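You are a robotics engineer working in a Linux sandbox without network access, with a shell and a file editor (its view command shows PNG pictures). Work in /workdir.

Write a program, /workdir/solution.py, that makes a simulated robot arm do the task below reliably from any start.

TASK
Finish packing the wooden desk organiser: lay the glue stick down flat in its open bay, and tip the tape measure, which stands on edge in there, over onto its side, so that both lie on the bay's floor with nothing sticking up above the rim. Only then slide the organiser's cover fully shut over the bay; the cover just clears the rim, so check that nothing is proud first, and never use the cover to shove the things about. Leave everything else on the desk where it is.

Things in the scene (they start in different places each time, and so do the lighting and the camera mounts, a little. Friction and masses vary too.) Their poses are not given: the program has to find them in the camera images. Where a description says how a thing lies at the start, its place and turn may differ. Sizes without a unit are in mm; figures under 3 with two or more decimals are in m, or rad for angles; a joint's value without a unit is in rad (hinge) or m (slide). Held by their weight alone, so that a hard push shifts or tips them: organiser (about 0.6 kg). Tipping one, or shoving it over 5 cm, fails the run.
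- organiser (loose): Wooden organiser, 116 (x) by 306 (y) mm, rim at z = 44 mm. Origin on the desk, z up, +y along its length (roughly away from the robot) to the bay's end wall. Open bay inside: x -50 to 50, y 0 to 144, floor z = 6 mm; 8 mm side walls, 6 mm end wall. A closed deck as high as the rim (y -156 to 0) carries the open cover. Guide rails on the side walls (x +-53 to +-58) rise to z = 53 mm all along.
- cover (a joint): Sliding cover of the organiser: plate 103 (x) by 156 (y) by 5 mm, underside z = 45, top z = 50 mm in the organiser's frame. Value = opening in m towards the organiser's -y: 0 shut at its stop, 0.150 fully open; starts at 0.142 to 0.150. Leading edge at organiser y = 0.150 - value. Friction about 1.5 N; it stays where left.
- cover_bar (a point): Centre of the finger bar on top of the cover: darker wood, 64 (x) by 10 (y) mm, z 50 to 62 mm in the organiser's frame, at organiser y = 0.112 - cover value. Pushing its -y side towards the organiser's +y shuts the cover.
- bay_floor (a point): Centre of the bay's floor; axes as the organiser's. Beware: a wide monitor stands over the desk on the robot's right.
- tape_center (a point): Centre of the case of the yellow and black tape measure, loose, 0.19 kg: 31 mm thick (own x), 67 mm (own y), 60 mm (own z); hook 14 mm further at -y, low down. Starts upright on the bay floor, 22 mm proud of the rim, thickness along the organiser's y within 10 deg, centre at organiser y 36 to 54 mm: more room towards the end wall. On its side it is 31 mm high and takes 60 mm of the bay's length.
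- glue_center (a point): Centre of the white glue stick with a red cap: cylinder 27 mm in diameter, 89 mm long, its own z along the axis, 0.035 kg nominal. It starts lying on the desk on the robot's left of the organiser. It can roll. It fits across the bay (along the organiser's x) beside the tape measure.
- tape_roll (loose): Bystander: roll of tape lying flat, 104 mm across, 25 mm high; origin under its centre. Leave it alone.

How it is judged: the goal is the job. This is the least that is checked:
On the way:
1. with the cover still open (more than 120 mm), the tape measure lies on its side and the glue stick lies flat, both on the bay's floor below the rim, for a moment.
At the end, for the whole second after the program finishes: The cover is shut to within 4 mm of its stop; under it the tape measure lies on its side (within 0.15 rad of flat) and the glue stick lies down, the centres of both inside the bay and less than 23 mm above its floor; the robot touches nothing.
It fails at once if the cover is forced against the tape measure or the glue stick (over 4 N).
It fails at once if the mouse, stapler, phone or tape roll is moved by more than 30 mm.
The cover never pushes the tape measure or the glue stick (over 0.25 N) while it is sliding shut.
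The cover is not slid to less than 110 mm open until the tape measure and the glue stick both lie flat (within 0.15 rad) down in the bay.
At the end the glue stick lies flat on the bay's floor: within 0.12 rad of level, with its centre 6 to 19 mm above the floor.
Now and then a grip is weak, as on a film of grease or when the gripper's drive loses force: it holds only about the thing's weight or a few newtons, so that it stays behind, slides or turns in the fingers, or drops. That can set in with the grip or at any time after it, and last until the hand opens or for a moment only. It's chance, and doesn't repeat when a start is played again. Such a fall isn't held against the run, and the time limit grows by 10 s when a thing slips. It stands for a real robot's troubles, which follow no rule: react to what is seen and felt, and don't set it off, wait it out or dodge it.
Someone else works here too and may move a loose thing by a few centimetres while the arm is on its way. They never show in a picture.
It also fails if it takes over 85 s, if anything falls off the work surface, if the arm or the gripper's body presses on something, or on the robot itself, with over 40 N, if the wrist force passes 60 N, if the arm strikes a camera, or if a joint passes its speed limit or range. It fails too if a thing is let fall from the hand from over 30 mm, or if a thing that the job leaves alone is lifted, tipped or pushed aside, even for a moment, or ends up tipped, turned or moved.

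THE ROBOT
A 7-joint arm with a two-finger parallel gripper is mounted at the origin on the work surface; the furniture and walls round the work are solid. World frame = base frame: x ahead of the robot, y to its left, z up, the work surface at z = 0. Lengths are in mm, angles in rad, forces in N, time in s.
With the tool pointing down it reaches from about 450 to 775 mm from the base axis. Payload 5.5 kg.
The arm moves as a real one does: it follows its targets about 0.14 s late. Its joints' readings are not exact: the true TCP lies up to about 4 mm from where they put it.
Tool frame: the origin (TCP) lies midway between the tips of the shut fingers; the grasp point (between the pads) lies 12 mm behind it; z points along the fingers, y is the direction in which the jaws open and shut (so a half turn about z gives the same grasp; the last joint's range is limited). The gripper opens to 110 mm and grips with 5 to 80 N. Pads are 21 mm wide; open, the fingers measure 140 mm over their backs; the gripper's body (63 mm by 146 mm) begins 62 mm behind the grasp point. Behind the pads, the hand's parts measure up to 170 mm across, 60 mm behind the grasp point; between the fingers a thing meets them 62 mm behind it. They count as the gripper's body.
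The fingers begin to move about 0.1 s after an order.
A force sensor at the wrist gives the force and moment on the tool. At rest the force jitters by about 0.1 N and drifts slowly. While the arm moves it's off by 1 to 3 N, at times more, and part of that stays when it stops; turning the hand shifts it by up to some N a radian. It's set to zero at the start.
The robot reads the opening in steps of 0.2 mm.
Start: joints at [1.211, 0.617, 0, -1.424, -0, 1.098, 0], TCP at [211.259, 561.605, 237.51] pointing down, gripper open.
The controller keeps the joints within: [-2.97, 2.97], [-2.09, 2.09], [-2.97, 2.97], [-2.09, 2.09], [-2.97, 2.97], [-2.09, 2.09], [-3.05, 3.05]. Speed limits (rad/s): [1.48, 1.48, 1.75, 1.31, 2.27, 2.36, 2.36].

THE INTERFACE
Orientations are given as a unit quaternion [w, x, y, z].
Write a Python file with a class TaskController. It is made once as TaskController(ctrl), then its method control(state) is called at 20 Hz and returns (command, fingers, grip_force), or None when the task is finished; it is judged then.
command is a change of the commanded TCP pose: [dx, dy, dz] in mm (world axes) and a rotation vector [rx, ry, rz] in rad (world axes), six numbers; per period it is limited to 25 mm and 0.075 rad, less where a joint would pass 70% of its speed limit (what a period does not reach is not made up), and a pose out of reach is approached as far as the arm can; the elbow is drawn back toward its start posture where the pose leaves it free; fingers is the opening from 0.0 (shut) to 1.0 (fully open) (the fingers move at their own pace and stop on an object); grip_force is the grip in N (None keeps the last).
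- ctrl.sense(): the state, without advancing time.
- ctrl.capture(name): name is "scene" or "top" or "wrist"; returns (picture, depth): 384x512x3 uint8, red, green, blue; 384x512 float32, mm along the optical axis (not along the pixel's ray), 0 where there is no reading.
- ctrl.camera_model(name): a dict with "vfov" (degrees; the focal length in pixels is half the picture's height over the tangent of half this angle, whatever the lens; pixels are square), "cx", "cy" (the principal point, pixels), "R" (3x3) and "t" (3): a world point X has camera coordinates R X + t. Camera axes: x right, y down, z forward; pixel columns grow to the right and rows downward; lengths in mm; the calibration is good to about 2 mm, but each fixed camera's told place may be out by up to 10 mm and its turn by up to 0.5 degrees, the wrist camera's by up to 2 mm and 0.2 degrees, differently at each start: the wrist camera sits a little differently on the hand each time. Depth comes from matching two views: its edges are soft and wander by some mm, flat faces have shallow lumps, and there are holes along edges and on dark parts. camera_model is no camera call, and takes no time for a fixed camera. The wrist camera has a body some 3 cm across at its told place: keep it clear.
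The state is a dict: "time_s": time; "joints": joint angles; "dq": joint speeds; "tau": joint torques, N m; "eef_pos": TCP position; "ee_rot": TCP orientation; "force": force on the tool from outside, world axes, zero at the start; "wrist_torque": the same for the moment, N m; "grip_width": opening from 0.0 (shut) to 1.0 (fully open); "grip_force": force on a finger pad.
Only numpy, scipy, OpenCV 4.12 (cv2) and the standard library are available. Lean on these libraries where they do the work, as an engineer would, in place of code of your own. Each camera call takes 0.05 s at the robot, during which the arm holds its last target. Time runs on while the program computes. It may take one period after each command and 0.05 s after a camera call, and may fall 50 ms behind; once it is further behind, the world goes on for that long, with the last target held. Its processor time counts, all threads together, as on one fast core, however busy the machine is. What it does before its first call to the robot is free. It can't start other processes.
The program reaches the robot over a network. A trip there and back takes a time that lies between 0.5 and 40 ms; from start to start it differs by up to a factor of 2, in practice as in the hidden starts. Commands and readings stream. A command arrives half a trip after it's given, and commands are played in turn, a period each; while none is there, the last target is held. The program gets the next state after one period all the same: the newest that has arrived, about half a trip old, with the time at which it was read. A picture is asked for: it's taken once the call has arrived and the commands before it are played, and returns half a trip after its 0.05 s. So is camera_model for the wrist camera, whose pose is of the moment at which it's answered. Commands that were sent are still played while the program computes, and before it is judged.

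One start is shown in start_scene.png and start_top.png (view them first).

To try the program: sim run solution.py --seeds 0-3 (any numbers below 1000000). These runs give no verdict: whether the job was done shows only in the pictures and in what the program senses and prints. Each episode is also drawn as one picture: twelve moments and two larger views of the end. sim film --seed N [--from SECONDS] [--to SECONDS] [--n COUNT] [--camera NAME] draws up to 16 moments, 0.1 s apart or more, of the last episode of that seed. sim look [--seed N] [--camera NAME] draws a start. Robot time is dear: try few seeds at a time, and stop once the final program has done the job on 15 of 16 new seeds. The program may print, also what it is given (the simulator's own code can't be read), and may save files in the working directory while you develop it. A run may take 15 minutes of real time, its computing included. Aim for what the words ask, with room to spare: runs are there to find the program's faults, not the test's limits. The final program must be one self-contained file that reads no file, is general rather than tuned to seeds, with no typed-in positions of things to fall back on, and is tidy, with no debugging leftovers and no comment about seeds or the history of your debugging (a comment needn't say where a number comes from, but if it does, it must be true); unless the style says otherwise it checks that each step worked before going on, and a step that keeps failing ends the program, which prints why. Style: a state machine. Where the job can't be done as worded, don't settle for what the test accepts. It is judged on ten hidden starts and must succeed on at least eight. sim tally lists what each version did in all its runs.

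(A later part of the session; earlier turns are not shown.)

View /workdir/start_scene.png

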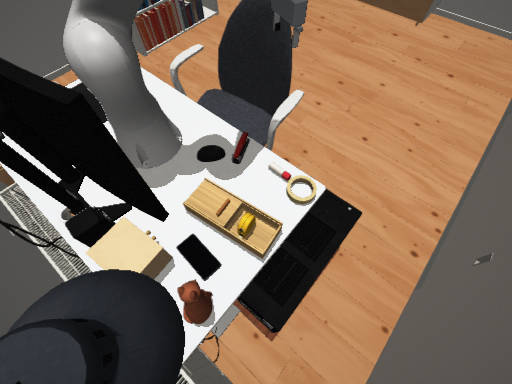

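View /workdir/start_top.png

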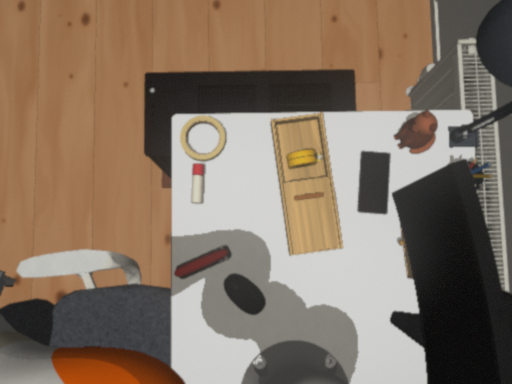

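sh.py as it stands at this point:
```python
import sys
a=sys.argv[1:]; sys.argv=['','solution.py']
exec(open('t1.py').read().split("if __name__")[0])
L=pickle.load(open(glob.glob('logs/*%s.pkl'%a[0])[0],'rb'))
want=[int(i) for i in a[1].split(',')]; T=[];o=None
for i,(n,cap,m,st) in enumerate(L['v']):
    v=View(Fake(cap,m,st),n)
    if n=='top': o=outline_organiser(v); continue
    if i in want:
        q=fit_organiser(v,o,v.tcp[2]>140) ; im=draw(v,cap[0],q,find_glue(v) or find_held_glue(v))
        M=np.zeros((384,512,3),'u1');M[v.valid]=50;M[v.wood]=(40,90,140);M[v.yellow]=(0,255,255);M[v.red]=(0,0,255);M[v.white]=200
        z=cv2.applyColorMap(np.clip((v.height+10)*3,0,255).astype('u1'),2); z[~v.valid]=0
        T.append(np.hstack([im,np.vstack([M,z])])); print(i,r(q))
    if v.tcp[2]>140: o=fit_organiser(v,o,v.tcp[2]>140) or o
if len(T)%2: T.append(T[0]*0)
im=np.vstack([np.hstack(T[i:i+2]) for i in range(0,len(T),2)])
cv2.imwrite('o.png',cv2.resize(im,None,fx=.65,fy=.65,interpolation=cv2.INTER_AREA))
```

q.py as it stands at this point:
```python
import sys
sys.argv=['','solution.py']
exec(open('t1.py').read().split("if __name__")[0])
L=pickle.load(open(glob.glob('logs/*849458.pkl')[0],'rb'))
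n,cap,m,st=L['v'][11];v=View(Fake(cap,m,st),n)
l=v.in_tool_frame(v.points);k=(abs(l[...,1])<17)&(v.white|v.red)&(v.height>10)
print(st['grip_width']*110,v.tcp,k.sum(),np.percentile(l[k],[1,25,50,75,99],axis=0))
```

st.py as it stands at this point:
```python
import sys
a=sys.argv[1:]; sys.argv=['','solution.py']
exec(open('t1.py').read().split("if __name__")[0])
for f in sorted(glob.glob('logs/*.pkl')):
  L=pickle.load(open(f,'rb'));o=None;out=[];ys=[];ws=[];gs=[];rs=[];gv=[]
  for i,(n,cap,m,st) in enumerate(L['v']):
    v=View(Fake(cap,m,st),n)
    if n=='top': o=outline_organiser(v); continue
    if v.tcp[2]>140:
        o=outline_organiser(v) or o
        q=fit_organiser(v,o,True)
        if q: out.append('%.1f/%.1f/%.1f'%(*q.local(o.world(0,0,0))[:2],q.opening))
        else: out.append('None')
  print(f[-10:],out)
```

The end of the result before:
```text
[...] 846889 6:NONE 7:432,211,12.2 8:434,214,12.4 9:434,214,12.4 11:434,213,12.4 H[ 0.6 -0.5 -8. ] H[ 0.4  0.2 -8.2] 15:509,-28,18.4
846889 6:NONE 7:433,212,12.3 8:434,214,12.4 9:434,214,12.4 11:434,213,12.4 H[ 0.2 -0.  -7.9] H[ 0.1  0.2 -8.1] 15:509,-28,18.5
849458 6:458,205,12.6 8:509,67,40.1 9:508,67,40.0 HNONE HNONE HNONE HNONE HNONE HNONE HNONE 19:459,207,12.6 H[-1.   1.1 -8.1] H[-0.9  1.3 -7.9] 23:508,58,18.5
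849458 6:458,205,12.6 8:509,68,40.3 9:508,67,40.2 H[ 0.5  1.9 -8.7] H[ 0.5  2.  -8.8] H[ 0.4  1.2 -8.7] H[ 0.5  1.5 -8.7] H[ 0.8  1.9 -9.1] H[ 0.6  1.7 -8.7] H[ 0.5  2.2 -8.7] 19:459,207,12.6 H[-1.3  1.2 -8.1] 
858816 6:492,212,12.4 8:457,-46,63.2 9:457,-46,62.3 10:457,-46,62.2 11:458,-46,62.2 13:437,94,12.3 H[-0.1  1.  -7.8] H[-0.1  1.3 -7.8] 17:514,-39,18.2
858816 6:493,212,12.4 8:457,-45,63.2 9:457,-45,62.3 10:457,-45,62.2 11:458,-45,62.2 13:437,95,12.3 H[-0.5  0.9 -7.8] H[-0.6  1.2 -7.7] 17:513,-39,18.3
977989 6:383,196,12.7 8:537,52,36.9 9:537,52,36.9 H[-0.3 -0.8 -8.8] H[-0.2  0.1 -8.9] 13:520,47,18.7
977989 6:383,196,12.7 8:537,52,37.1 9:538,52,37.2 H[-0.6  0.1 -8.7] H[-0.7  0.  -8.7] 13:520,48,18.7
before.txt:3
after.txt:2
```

```bash
cd /workdir; python3 sh.py 846889 6,7 ; cat > q.py <<'E'
import sys
sys.argv=['','solution.py']
exec(open('t1.py').read().split("if __name__")[0])
for f in sorted(glob.glob('logs/*.pkl')):
    n,cap,m,st=pickle.load(open(f,'rb'))['v'][0];v=View(Fake(cap,m,st),n)
    c=[(int(c.sum()),np.median(v.points[c],0)) for c in red_caps(v,25)]
    M=find_monitor(v)
    print(f[-10:],c,M[np.argmin(np.linalg.norm(M-[420,-70],axis=1))])
E
python3 q.py; sed -n '/^# --* state machine/,$p' solution.py; awk 'length>120' solution.py
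```

View /workdir/o.png

```text
6 None
7 {'x': 466.233, 'y': -34.768, 'yaw': 0.171, 'opening': 143.938}
023946.pkl [(111, array([462.76, 196.35,  18.35]))] [ 415.67 -179.49]
024511.pkl [(111, array([441.96, 232.34,  21.37]))] [ 404.8  -170.33]
104360.pkl [(101, array([478.86, 223.25,  18.8 ]))] [ 416.95 -180.84]
105443.pkl [(123, array([410.3 , 230.27,  24.41]))] [ 409.66 -185.92]
193025.pkl [(117, array([449.42, 231.8 ,  22.25]))] [ 415.15 -179.92]
268338.pkl [(112, array([393.85, 242.75,  18.72]))] [ 417.88 -175.83]
733592.pkl [(93, array([474.73, 161.49,  22.94]))] [ 409.07 -179.08]
586578.pkl [(100, array([402.97, 189.17,  15.71]))] [ 405.22 -177.87]
418280.pkl [(108, array([426.81, 176.86,  16.79]))] [ 411.61 -173.46]
431131.pkl [(93, array([474.73, 161.49,  22.94]))] [ 409.07 -179.08]
460877.pkl [(88, array([467.43, 204.38,  19.28]))] [ 414.22 -175.3 ]
518535.pkl [(112, array([393.85, 242.75,  18.72]))] [ 417.88 -175.83]
355497.pkl [(115, array([480.59, 160.95,  22.87]))] [ 414.59 -168.79]
564617.pkl [(105, array([485.  , 159.42,  20.37]))] [ 412.32 -174.44]
328256.pkl [(111, array([455.23, 158.64,  22.35]))] [ 407.42 -184.13]
727064.pkl [(92, array([531.55,  82.15,  17.49]))] [ 420.8  -176.62]
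125271.pkl [(117, array([480.06, 207.67,  20.24]))] [ 406.75 -183.57]
359389.pkl [(112, array([509.79, 182.56,  19.79]))] [ 411.99 -182.51]
112134.pkl [(113, array([479.84, 153.16,  20.61]))] [ 405.28 -168.53]
781498.pkl [(96, array([444.86, 240.84,  18.72]))] [ 407.06 -180.96]
590974.pkl [(113, array([477.94, 221.07,  19.73]))] [ 420.81 -180.27]
627538.pkl [(100, array([414.63, 222.88,  20.07]))] [ 404.42 -184.51]
651438.pkl [(118, array([479.63, 179.18,  18.44]))] [ 412.52 -165.41]
910346.pkl [(112, array([499.09, 246.69,  18.56]))] [ 410.14 -178.2 ]
913917.pkl [(105, array([437.  , 195.99,  19.28]))] [ 405.3  -187.52]
222383.pkl [(97, array([425.42, 211.64,  20.67]))] [ 413.88 -181.65]
398540.pkl [(118, array([479.63, 179.18,  18.44]))] [ 412.52 -165.41]
545380.pkl [(113, array([477.94, 221.07,  19.73]))] [ 420.81 -180.27]
589821.pkl [(100, array([414.63, 222.88,  20.07]))] [ 404.42 -184.51]
846889.pkl [(116, array([449.84, 239.44,  18.47]))] [ 409.2  -176.84]
849458.pkl [(105, array([469.55, 176.76,  18.9 ]))] [ 404.69 -189.1 ]
858816.pkl [(101, array([521.24, 207.99,  19.19]))] [ 416.37 -183.49]
977989.pkl [(104, array([394.9 , 233.08,  16.65]))] [ 409.07 -178.57]
# ---------------------------------------------------------------------------------- state machine

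def grip_yaw(yaw):
    """Of the two hand turns that give the same grip, the one with the camera ahead or to the left."""
    return wrap(yaw - np.pi / 4, np.pi) + np.pi / 4


def finger_dip(rotation, opening):
    """How far the lowest corner of the fingers lies below the TCP."""
    along_x, along_y, _ = abs(rotation.as_matrix()[2])
    return along_x * FINGER_HALF_WIDTH + along_y * (opening / 2 + FINGER_THICKNESS)


class GiveUp(Exception):
    """The job can't go on; the message says why."""


class TaskController:
    """Each state is a generator that yields one pose change per period and returns the next state."""

    def __init__(self, ctrl):
        self.ctrl = ctrl
        self.state = ctrl.sense()
        self.position, self.rotation = np.array(self.state["eef_pos"]), tool_rotation(self.state)   # as commanded
        self.opening = MAX_OPENING
        self.desk_z = 0.0
        self.monitor = np.empty((0, 2))
        self.organiser = self.tape = None
        self.glue_seen_at = None        # where to look for it first
        self.glue_rest = None           # TCP position and rotation with which it was taken from the desk
        self.opening_at_push = np.inf   # the cover's opening before it was last pushed
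        self.tries = Counter()
        self.machine = self.run()

    def control(self, state):
        self.state = state
        change = next(self.machine, None)
        return None if change is None else (change, self.opening / MAX_OPENING, GRIP_FORCE)

    def run(self):
        step = self.locate
        try:
            while step:
                self.report(step.__name__.upper())
                self.tries[step.__name__] += 1
                if step != self.survey and self.tries[step.__name__] > MAX_TRIES:
                    raise GiveUp(f"{step.__name__} keeps failing")
                step = yield from step()
            self.report("done: both things lie in the bay and the cover is shut")
        except GiveUp as reason:
            self.report(f"giving up: {reason}")
            yield from self.rise()

    def report(self, text):
        print(f"{self.state['time_s']:5.1f} s  {text}")

    # ------------------------------------------------------------------------------ states

    def locate(self):
        """Finds the organiser, the glue stick and the monitor roughly, from above."""
        yield from self.wait(PERIOD)
        view = View(self.ctrl, "top")
        self.organiser = outline_organiser(view)
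        if not self.organiser:
            self.report("the organiser is not to be seen")
            return self.locate
        self.monitor = find_monitor(view)
        caps = [np.median(view.points[cap], axis=0) for cap in red_caps(view, 25)]
        self.glue_seen_at = next((cap for cap in caps if cap[2] < 40), None)
        return self.survey

    def survey(self):
        """Looks into the bay and decides what is to be done next."""
        yield from self.rise()
        self.opening = MAX_OPENING
        view = yield from self.view_organiser()
        organiser = self.organiser
        if organiser.opening < SHUT_TOLERANCE and self.tries["shut_cover"]:
            return None
        if organiser.opening < 110:
            if not self.tries["shut_cover"]:
                raise GiveUp("the cover is partly shut over an unpacked bay")
            if organiser.opening > self.opening_at_push - 1.5:
                raise GiveUp(f"the cover sticks {organiser.opening:.0f} mm short of its stop")
            self.report(f"the cover is still {organiser.opening:.1f} mm open")
            return self.shut_cover

        self.tape = tape = find_tape(view, organiser)
        if not tape:
            raise GiveUp("the tape measure is not in the bay")
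        if tape.upright:
            return self.tip_tape
        if not tape.flat:
            return self.drag_tape
        glue = find_glue(view)
        if glue:
            self.glue_seen_at = glue.centre
            x, y, z = organiser.local(glue.centre)
            in_bay = abs(x) < BAY_HALF_WIDTH and 0 < y < BAY_LENGTH
            if in_bay and z < FLOOR + GLUE_RADIUS + 4 and glue.tilt < 0.1:
                if count_proud(view, organiser) < 30:
                    return self.shut_cover
                return self.look_again
            if in_bay:
                return self.pick_glue
        wanted = ROOM_FOR_GLUE + (0 if self.tries["make_room"] else 8)
        return self.pick_glue if np.ptp(self.free_stretch()) >= wanted else self.make_room

    def look_again(self):
        self.report("something seems to stand proud of the rim")
        yield from self.wait(0.3)
        return self.survey

    def tip_tape(self):
        """Pushes the top of the tape measure over towards the end of the bay that has room for it."""
        tape, organiser = self.tape, self.organiser
        if BAY_LENGTH - tape.far > TAPE_HEIGHT + 4:
            side = 1
        elif tape.near - organiser.bay_start > TAPE_HEIGHT + 4:
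            side = -1
        else:
            yield from self.slide_tape(-1, 25)
            return self.survey
        yaw = organiser.yaw + tape.turn
        push = side * heading(yaw)
        start = organiser.world(*tape.centre[:2], (COVER_TOP if side > 0 else RIM) + 5)
        start -= push * (tape.thickness / 2 + FINGER_HALF_WIDTH + 5)
        if not (yield from self.lower_fingers(start, yaw)):
            return self.survey
        # The fingers rise with the spot that they touch, or their friction would hold that edge down.
        for forward, up in ((4, 0), (24, 7), (48, 7)):
            if not (yield from self.push(start + forward * push + up * UP, SLOW)):
                break
        return self.survey

    def drag_tape(self):
        """Pulls a tape measure that leans on something away from it, with the finger tips on its face."""
        tape, organiser = self.tape, self.organiser
        self.opening = 0.0
        spot = organiser.world(*tape.middle)
        yield from self.go(spot[:2], TRAVEL_HEIGHT, organiser.yaw)
        yield from self.descend(spot + 14 * UP, BAR_TOP + 8)
        yield from self.push(spot - 6 * UP, CREEP, limit=2.5)
        yield from self.push(self.here + organiser.axes @ tape.downhill * 20 - 3 * UP, CAREFUL, limit=10)
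        return self.survey

    def make_room(self):
        """Slides the lying tape measure to the nearer end of the bay, so that the fingers fit in beside it."""
        ahead, behind = BAY_LENGTH - self.tape.far, self.tape.near - self.organiser.bay_start
        if behind > 2 * FINGER_HALF_WIDTH + 10:
            yield from self.slide_tape(1, ahead - 2.5)
        else:
            yield from self.slide_tape(-1, self.tape.near - 2.5)
        return self.survey

    def pick_glue(self):
        """Grips the glue stick across, as near its middle as there is room, wherever it lies, and lifts it."""
        view, glue = yield from self.view_glue()
        obstacles = obstacles_round(view, glue)
        spare = {shift: min(room(obstacles, glue.centre + shift * glue.axis, glue.yaw + np.pi / 2, FINGER_HALF_WIDTH + 4))
                 - GLUE_RADIUS - FINGER_THICKNESS for shift in range(-32, 33, 8)}
        shift = max(spare, key=lambda shift: min(spare[shift], 9) - abs(shift) / 6)
        if spare[shift] < 4:
            self.report("there is no room for the fingers beside the glue stick")
            return self.free_glue
        opening = 2 * GLUE_RADIUS + min(spare[shift], 20)
        if not (yield from self.grip(glue, glue.centre + shift * glue.axis, glue.yaw, opening)):
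            return self.pick_glue
        if glue.centre[2] < GLUE_RADIUS + 3:
            self.glue_rest = self.here, self.rotation
        yield from self.glide(np.r_[self.here[:2], max(TRAVEL_HEIGHT, self.here[2] + 30)], FAST / 2)
        return self.place_glue if self.holding() else self.glue_slipped()

    def free_glue(self):
        """Takes a glue stick that lies too close to something by its ends and moves it to bare desk."""
        view, glue = yield from self.view_glue()
        obstacles = obstacles_round(view, glue)
        right, left = room(obstacles, glue.centre, glue.yaw + np.pi / 2, GLUE_LENGTH / 2)
        grasp = glue.centre + np.clip((left - right) / 2, -3, 3) * heading(glue.yaw + np.pi / 2)
        spare = min(room(obstacles, grasp, glue.yaw, FINGER_HALF_WIDTH + 2)) - GLUE_LENGTH / 2 - FINGER_THICKNESS
        if spare < 4 or glue.tilt > 0.15:
            self.report("there is no room for the fingers at its ends either")
            return self.survey
        for offset in ((0, 0), (-70, 40), (-70, 110)):
            yield from self.go(glue.centre[:2] + offset, LOOK_HEIGHT + 30, 0.0)
            shift = open_spot((yield from self.look()), glue)
            if shift is not None:
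                break
        else:
            raise GiveUp("there is no bare desk to move the glue stick to")
        opening = GLUE_LENGTH + min(spare, 14)
        if (yield from self.grip(glue, grasp, glue.yaw + np.pi / 2, opening)):
            spot = self.here + shift - (glue.centre[2] - GLUE_RADIUS).clip(0) * UP
            yield from self.rise()
            yield from self.carry_to_desk(spot, self.hand_rotation(spot, grip_yaw(glue.yaw + np.pi / 2)), opening)
        return self.pick_glue

    def place_glue(self):
        """Lays the held glue stick across the bay, in the free stretch beside the tape measure."""
        view = yield from self.look()
        over_bay = False
        for _ in range(MAX_TRIES):
            if self.lost():
                return self.glue_slipped()
            glue = find_held_glue(view)
            if not glue:
                view = yield from self.look()
                continue
            if self.tape.top > RIM or np.ptp(self.free_stretch()) < ROOM_FOR_GLUE - 3:
                self.report("the tape measure is in the way")
                return self.put_glue_back
            target, rotation, droop = self.plan_placing(view, glue)
            lowest = glue.centre[2] - GLUE_RADIUS - GLUE_LENGTH / 2 * abs(glue.axis[2])
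            hover = np.r_[target[:2], max(TRAVEL_HEIGHT, self.here[2] + RAIL_TOP + 12 - lowest)]
            if over_bay and np.linalg.norm((hover - self.here)[:2]) < 4:
                break
            yield from self.glide(np.r_[self.here[:2], hover[2]], FAST / 2, stop=self.lost)
            if not (yield from self.glide(hover, FAST, rotation, stop=self.lost)):
                return self.glue_slipped()
            view = yield from self.look()
            over_bay = self.organiser_stayed(view, tolerance=15)
            if not over_bay:
                view = yield from self.view_organiser()
            self.tape = find_tape(view, self.organiser) or self.tape
        else:
            self.report("the glue stick can't be lined up over the bay")
            return self.put_glue_back

        yield from self.glide(hover - 5 * UP, SLOW, rotation)
        down = yield from self.descend(target + (droop + 4) * UP, target[2] + droop + RAIL_TOP - FLOOR, self.lost)
        if not down and self.holding():
            self.report("the way down into the bay is blocked")
            yield from self.rise()
            return self.place_glue
        yield from self.set_down(target, 2 * GLUE_RADIUS + 6)
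        return self.survey

    def plan_placing(self, view, glue):
        """TCP position and rotation that lay the stick down as it sits in the hand, and how far an end still droops."""
        centre, axis = view.in_tool_frame(glue.centre), view.tool.inv().apply(glue.axis)
        spot = self.organiser.world(0, np.mean(self.free_stretch()), FLOOR + GLUE_RADIUS)
        yaw = self.organiser.yaw + np.pi / 2
        rotation = self.hand_rotation(spot, yaw, pitch=np.clip(np.arcsin(axis[2]), -0.35, 0.35))
        target = spot - rotation.apply(centre)
        target[2] = max(target[2], FLOOR + 2.5 + finger_dip(rotation, 2 * GLUE_RADIUS))
        return target, rotation, GLUE_LENGTH / 2 * abs(rotation.apply(axis)[2])

    def put_glue_back(self):
        """Frees the hand by laying the glue stick on the desk where it came from."""
        if not self.glue_rest:
            raise GiveUp("there is no known place to put the glue stick down")
        yield from self.carry_to_desk(*self.glue_rest, 2 * GLUE_RADIUS + 8)
        return self.survey

    def shut_cover(self):
        """Pushes the finger bar until the cover meets its stop."""
        organiser = self.organiser
        start = organiser.world(0, BAR_SHUT_Y - organiser.opening - BAR_HALF_DEPTH - FINGER_HALF_WIDTH - 8, COVER_TOP)
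        rotation = self.hand_rotation(start, organiser.yaw)
        height = start[2] = COVER_TOP + 3.5 + finger_dip(rotation, 0.0)
        self.opening_at_push = np.inf
        if not (yield from self.lower_fingers(start, organiser.yaw)):
            return self.survey
        # Leaning fingers meet the bar's upper edge a little early.
        overhang = max(0.0, rotation.apply(-UP) @ heading(organiser.yaw)) * (BAR_TOP - height)
        shut = BAR_SHUT_Y - BAR_HALF_DEPTH - FINGER_HALF_WIDTH - overhang
        organiser = self.organiser
        self.opening_at_push = organiser.opening
        if (yield from self.push(organiser.world(0, shut - 7, height), 1.5 * SLOW)):
            yield from self.push(organiser.world(0, shut - 2, height), CREEP)
            yield from self.push(organiser.world(0, shut + 1.5, height), CREEP, limit=1.0)
        yield from self.settle()
        organiser.opening = max(0.0, shut - organiser.local(self.here)[1])
        yield from self.glide(self.here - 5 * heading(organiser.yaw), SLOW)
        return self.survey

    # ------------------------------------------------------------------------------ shared steps

    def free_stretch(self):
        """The longer of the two stretches of the bay, along its y, that the tape measure leaves free."""
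        return max((self.organiser.bay_start, self.tape.near), (self.tape.far, BAY_LENGTH), key=np.ptp)

    def slide_tape(self, side, distance):
        """Pushes the tape measure, low down, along the bay: `side` is +1 towards the end wall, -1 away."""
        tape, organiser = self.tape, self.organiser
        edge, wall = (tape.near, organiser.bay_start) if side > 0 else (tape.far, BAY_LENGTH)
        x = np.clip(tape.centre[0], -20, 20)
        y = edge - side * min(abs(edge - wall) / 2, FINGER_HALF_WIDTH + 9)
        if (yield from self.lower_fingers(organiser.world(x, y, FLOOR + 12), organiser.yaw)):
            end = edge + side * (distance - FINGER_HALF_WIDTH)
            yield from self.push(organiser.world(x, end, FLOOR + 12), SLOW, limit=4.0)
            yield from self.settle()
            yield from self.glide(self.here - 4 * side * heading(organiser.yaw), SLOW)

    def lower_fingers(self, spot, yaw):
        """Brings the shut fingers down to a spot at the organiser, unless a last look shows a change there."""
        self.opening = 0.0
        yield from self.glide(np.r_[spot[:2], TRAVEL_HEIGHT], FAST, self.hand_rotation(spot, yaw))
        view = yield from self.look()
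        if not self.organiser_stayed(view, tolerance=5):
            return False
        tape = find_tape(view, self.organiser) if self.tape.upright else None
        if tape and np.linalg.norm((tape.centre - self.tape.centre)[:2]) > 4:
            self.report("the tape measure has moved")
            return False
        return (yield from self.descend(spot, FLOOR + TAPE_HEIGHT + 2 if self.tape.upright else BAR_TOP + 2))

    def grip(self, glue, point, yaw, opening):
        """Lowers the fingers round a point of the glue stick, looking once more on the way, and shuts them."""
        self.opening = opening
        tips = point - GRIP_DEPTH * UP
        rotation = self.hand_rotation(tips, grip_yaw(yaw))
        tips[2] = max(tips[2], 3.0 + finger_dip(rotation, opening), 4.5)
        yield from self.glide(np.r_[tips[:2], max(TRAVEL_HEIGHT - 10, tips[2] + 35)], FAST, rotation)
        if (yield from self.descend(tips + 30 * UP, 0.0 if self.clear_of_organiser(tips) else BAR_TOP)):
            again = find_glue_again((yield from self.look()), glue)
            if not again or np.linalg.norm(again.centre - glue.centre) > 5:
                self.report("the glue stick has moved")
                return False
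            if (yield from self.push(tips, CAREFUL)):
                yield from self.settle()
                self.opening = 0.0
                yield from self.wait(0.4)
                if self.holding() and self.state["grip_force"] > GRIP_FORCE / 2:
                    return True
                self.report("the grip is not firm")
                self.opening = opening
                yield from self.wait(0.4)
                return False
        self.report("the fingers met something")
        return False

    def carry_to_desk(self, spot, rotation, opening):
        yield from self.glide(np.r_[spot[:2], self.here[2]], FAST, rotation, stop=self.lost)
        if self.holding():
            yield from self.descend(spot + 4 * UP, 35.0, self.lost)
            yield from self.set_down(spot, opening)

    def set_down(self, spot, opening):
        """Creeps down until the glue stick all but rests, and lets it go."""
        yield from self.push(spot + 0.7 * UP, CREEP, limit=3.0, stop=self.lost)
        yield from self.wait(0.1)
        self.opening = opening
        yield from self.wait(0.5)
        self.glue_seen_at = self.here

    def clear_of_organiser(self, point):
        return abs(self.organiser.local(point)[0]) > ORG_HALF_WIDTH + MAX_OPENING / 2

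    def glue_slipped(self):
        self.report("the glue stick has slipped out")
        self.glue_seen_at = self.here
        return self.pick_glue if self.clear_of_organiser(self.here) else self.survey

    def organiser_stayed(self, view, tolerance):
        """Refines the organiser's pose from a close picture; False if it is no longer where it was."""
        found = fit_organiser(view, self.organiser, whole=False)
        ends = (0, 0, 0), (0, BAY_LENGTH, 0)
        if found and all(np.linalg.norm(found.world(*end) - self.organiser.world(*end)) < tolerance for end in ends):
            self.organiser = found
            return True
        self.report("the organiser is not where it was")
        return False

    def view_organiser(self):
        """Takes a picture of the whole bay and updates the organiser's pose from it."""
        height = LOOK_HEIGHT
        for _ in range(4):
            aim_y = 65 if self.organiser.opening > 110 else 110
            yield from self.go(self.organiser.world(0, aim_y, 0)[:2], height, self.organiser.yaw)
            view = yield from self.look()
            found = fit_organiser(view, self.organiser, whole=True)
            self.organiser = found or outline_organiser(view) or self.organiser
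            if not found:
                height += 35
            elif np.linalg.norm(found.local(self.here)[:2] - [0, aim_y]) < 20:
                return view
        raise GiveUp("the organiser can't be made out")

    def view_glue(self):
        """Searches for the glue stick and returns a picture from straight above it, with its pose."""
        yield from self.rise()
        self.opening = MAX_OPENING
        spots = [(self.organiser.world(x, y, 0), 220) for x, y in ((-140, 50), (-140, -20), (0, 50))]
        if self.glue_seen_at is not None:
            spots.insert(0, (self.glue_seen_at, 120))
        for spot, height in spots:
            for _ in range(3):
                yield from self.go(spot[:2], height, 0.0)
                view = yield from self.look()
                glue = find_glue(view)
                if not glue:
                    break
                self.glue_seen_at = glue.centre
                if height < LOOK_HEIGHT and np.linalg.norm((glue.centre - spot)[:2]) < 45:
                    return view, glue
                spot, height = glue.centre, 120
        raise GiveUp("the glue stick is not to be found")

    def holding(self):
        return self.state["grip_width"] * MAX_OPENING > 2 * GLUE_RADIUS - 6

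    def lost(self):
        return not self.holding()

    # ------------------------------------------------------------------------------ motion

    @property
    def here(self):
        """The commanded TCP position, its height counted from the desk."""
        return self.position - self.desk_z * UP

    def hand_rotation(self, point, yaw, pitch=0.0):
        """The hand pointing down with its camera towards `yaw`, the wrist leaning back from there by `pitch`.

        It leans otherwise as far as is needed to keep off the monitor and out of the elbow's limit.
        """
        wrist = (point - WRIST_TO_TCP * pitch * heading(yaw))[:2]
        if len(self.monitor):
            away = wrist - self.monitor[np.argmin(np.linalg.norm(self.monitor - wrist, axis=1))]
            wrist += away * max(0.0, MONITOR_CLEARANCE / np.linalg.norm(away) - 1)
        rise = point[2] + WRIST_TO_TCP - SHOULDER_HEIGHT
        wrist *= max(1.0, np.sqrt(max(0.0, MIN_WRIST_REACH ** 2 - rise ** 2)) / np.linalg.norm(wrist))
        lean = Rotation.from_rotvec(np.cross(UP, np.r_[wrist - point[:2], 0.0]) / WRIST_TO_TCP)
        return lean * Rotation.from_euler("yz", [np.pi, yaw])

    def wait(self, seconds):
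        for _ in range(round(seconds / PERIOD)):
            yield np.zeros(6)

    def glide(self, point, speed, rotation=None, stop=None):
        """Moves in a straight line with ramped speed. False if `stop` ended it early."""
        shift = point - self.here
        turn = np.zeros(3) if rotation is None else (rotation * self.rotation.inv()).as_rotvec()
        periods = max(np.linalg.norm(shift) / speed, np.linalg.norm(turn) / TURN_SPEED) / PERIOD
        if periods < 0.01:
            return True
        ramp = int(np.ceil(speed / ACCELERATION / PERIOD))
        shares = np.convolve(np.ones(int(np.ceil(periods))), np.ones(ramp))
        for share in shares / shares.sum():
            if stop and stop():
                return False
            self.position = self.position + share * shift
            self.rotation = Rotation.from_rotvec(share * turn) * self.rotation
            yield np.r_[share * shift, share * turn]
        return True

    def push(self, point, speed, limit=BUMP_FORCE, stop=None):
        """Glides while feeling the way. If the force changes by `limit`, backs off a little and returns False."""
        force, way = np.array(self.state["force"]), point - self.here

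        def blocked():
            return np.linalg.norm(self.state["force"] - force) > limit or (stop and stop())

        if (yield from self.glide(point, speed, stop=blocked)):
            return True
        back = self.state["eef_pos"] - self.position - 0.5 * way / np.linalg.norm(way)
        self.position = self.position + back
        yield np.r_[back, np.zeros(3)]
        return False

    def descend(self, point, careful_from, stop=None):
        """Goes down to a point, feeling the way, and slowly from the height where something might be met."""
        if careful_from < self.here[2]:
            above = np.r_[point[:2], max(careful_from, point[2])]
            if not (yield from self.push(above, 2 * SLOW, stop=stop)):
                return False
        return (yield from self.push(point, CAREFUL, stop=stop))

    def settle(self):
        """Waits for the arm to arrive, and makes up what the speed limits took from the commands."""
        for _ in range(3):
            for _ in range(10):
                yield np.zeros(6)
                error = np.linalg.norm(self.position - self.state["eef_pos"])
                twist = (self.rotation * tool_rotation(self.state).inv()).magnitude()
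                if error < 0.4 and twist < 0.003:
                    return
            if error < 2 and twist < 0.01:
                return
            point, rotation = self.here, self.rotation
            self.position, self.rotation = np.array(self.state["eef_pos"]), tool_rotation(self.state)
            yield from self.glide(point, FAST / 2, rotation)

    def go(self, xy, height, yaw):
        point = np.r_[xy, height]
        yield from self.glide(point, FAST, self.hand_rotation(point, yaw))

    def rise(self):
        if self.here[2] < TRAVEL_HEIGHT:
            yield from self.glide(np.r_[self.here[:2], TRAVEL_HEIGHT], FAST / 2)

    def look(self):
        """Comes to rest and takes a wrist picture."""
        yield from self.settle()
        view = View(self.ctrl, "wrist")
        self.desk_z = view.desk_z
        return view
        spare = {shift: min(room(obstacles, glue.centre + shift * glue.axis, glue.yaw + np.pi / 2, FINGER_HALF_WIDTH + 4))
```

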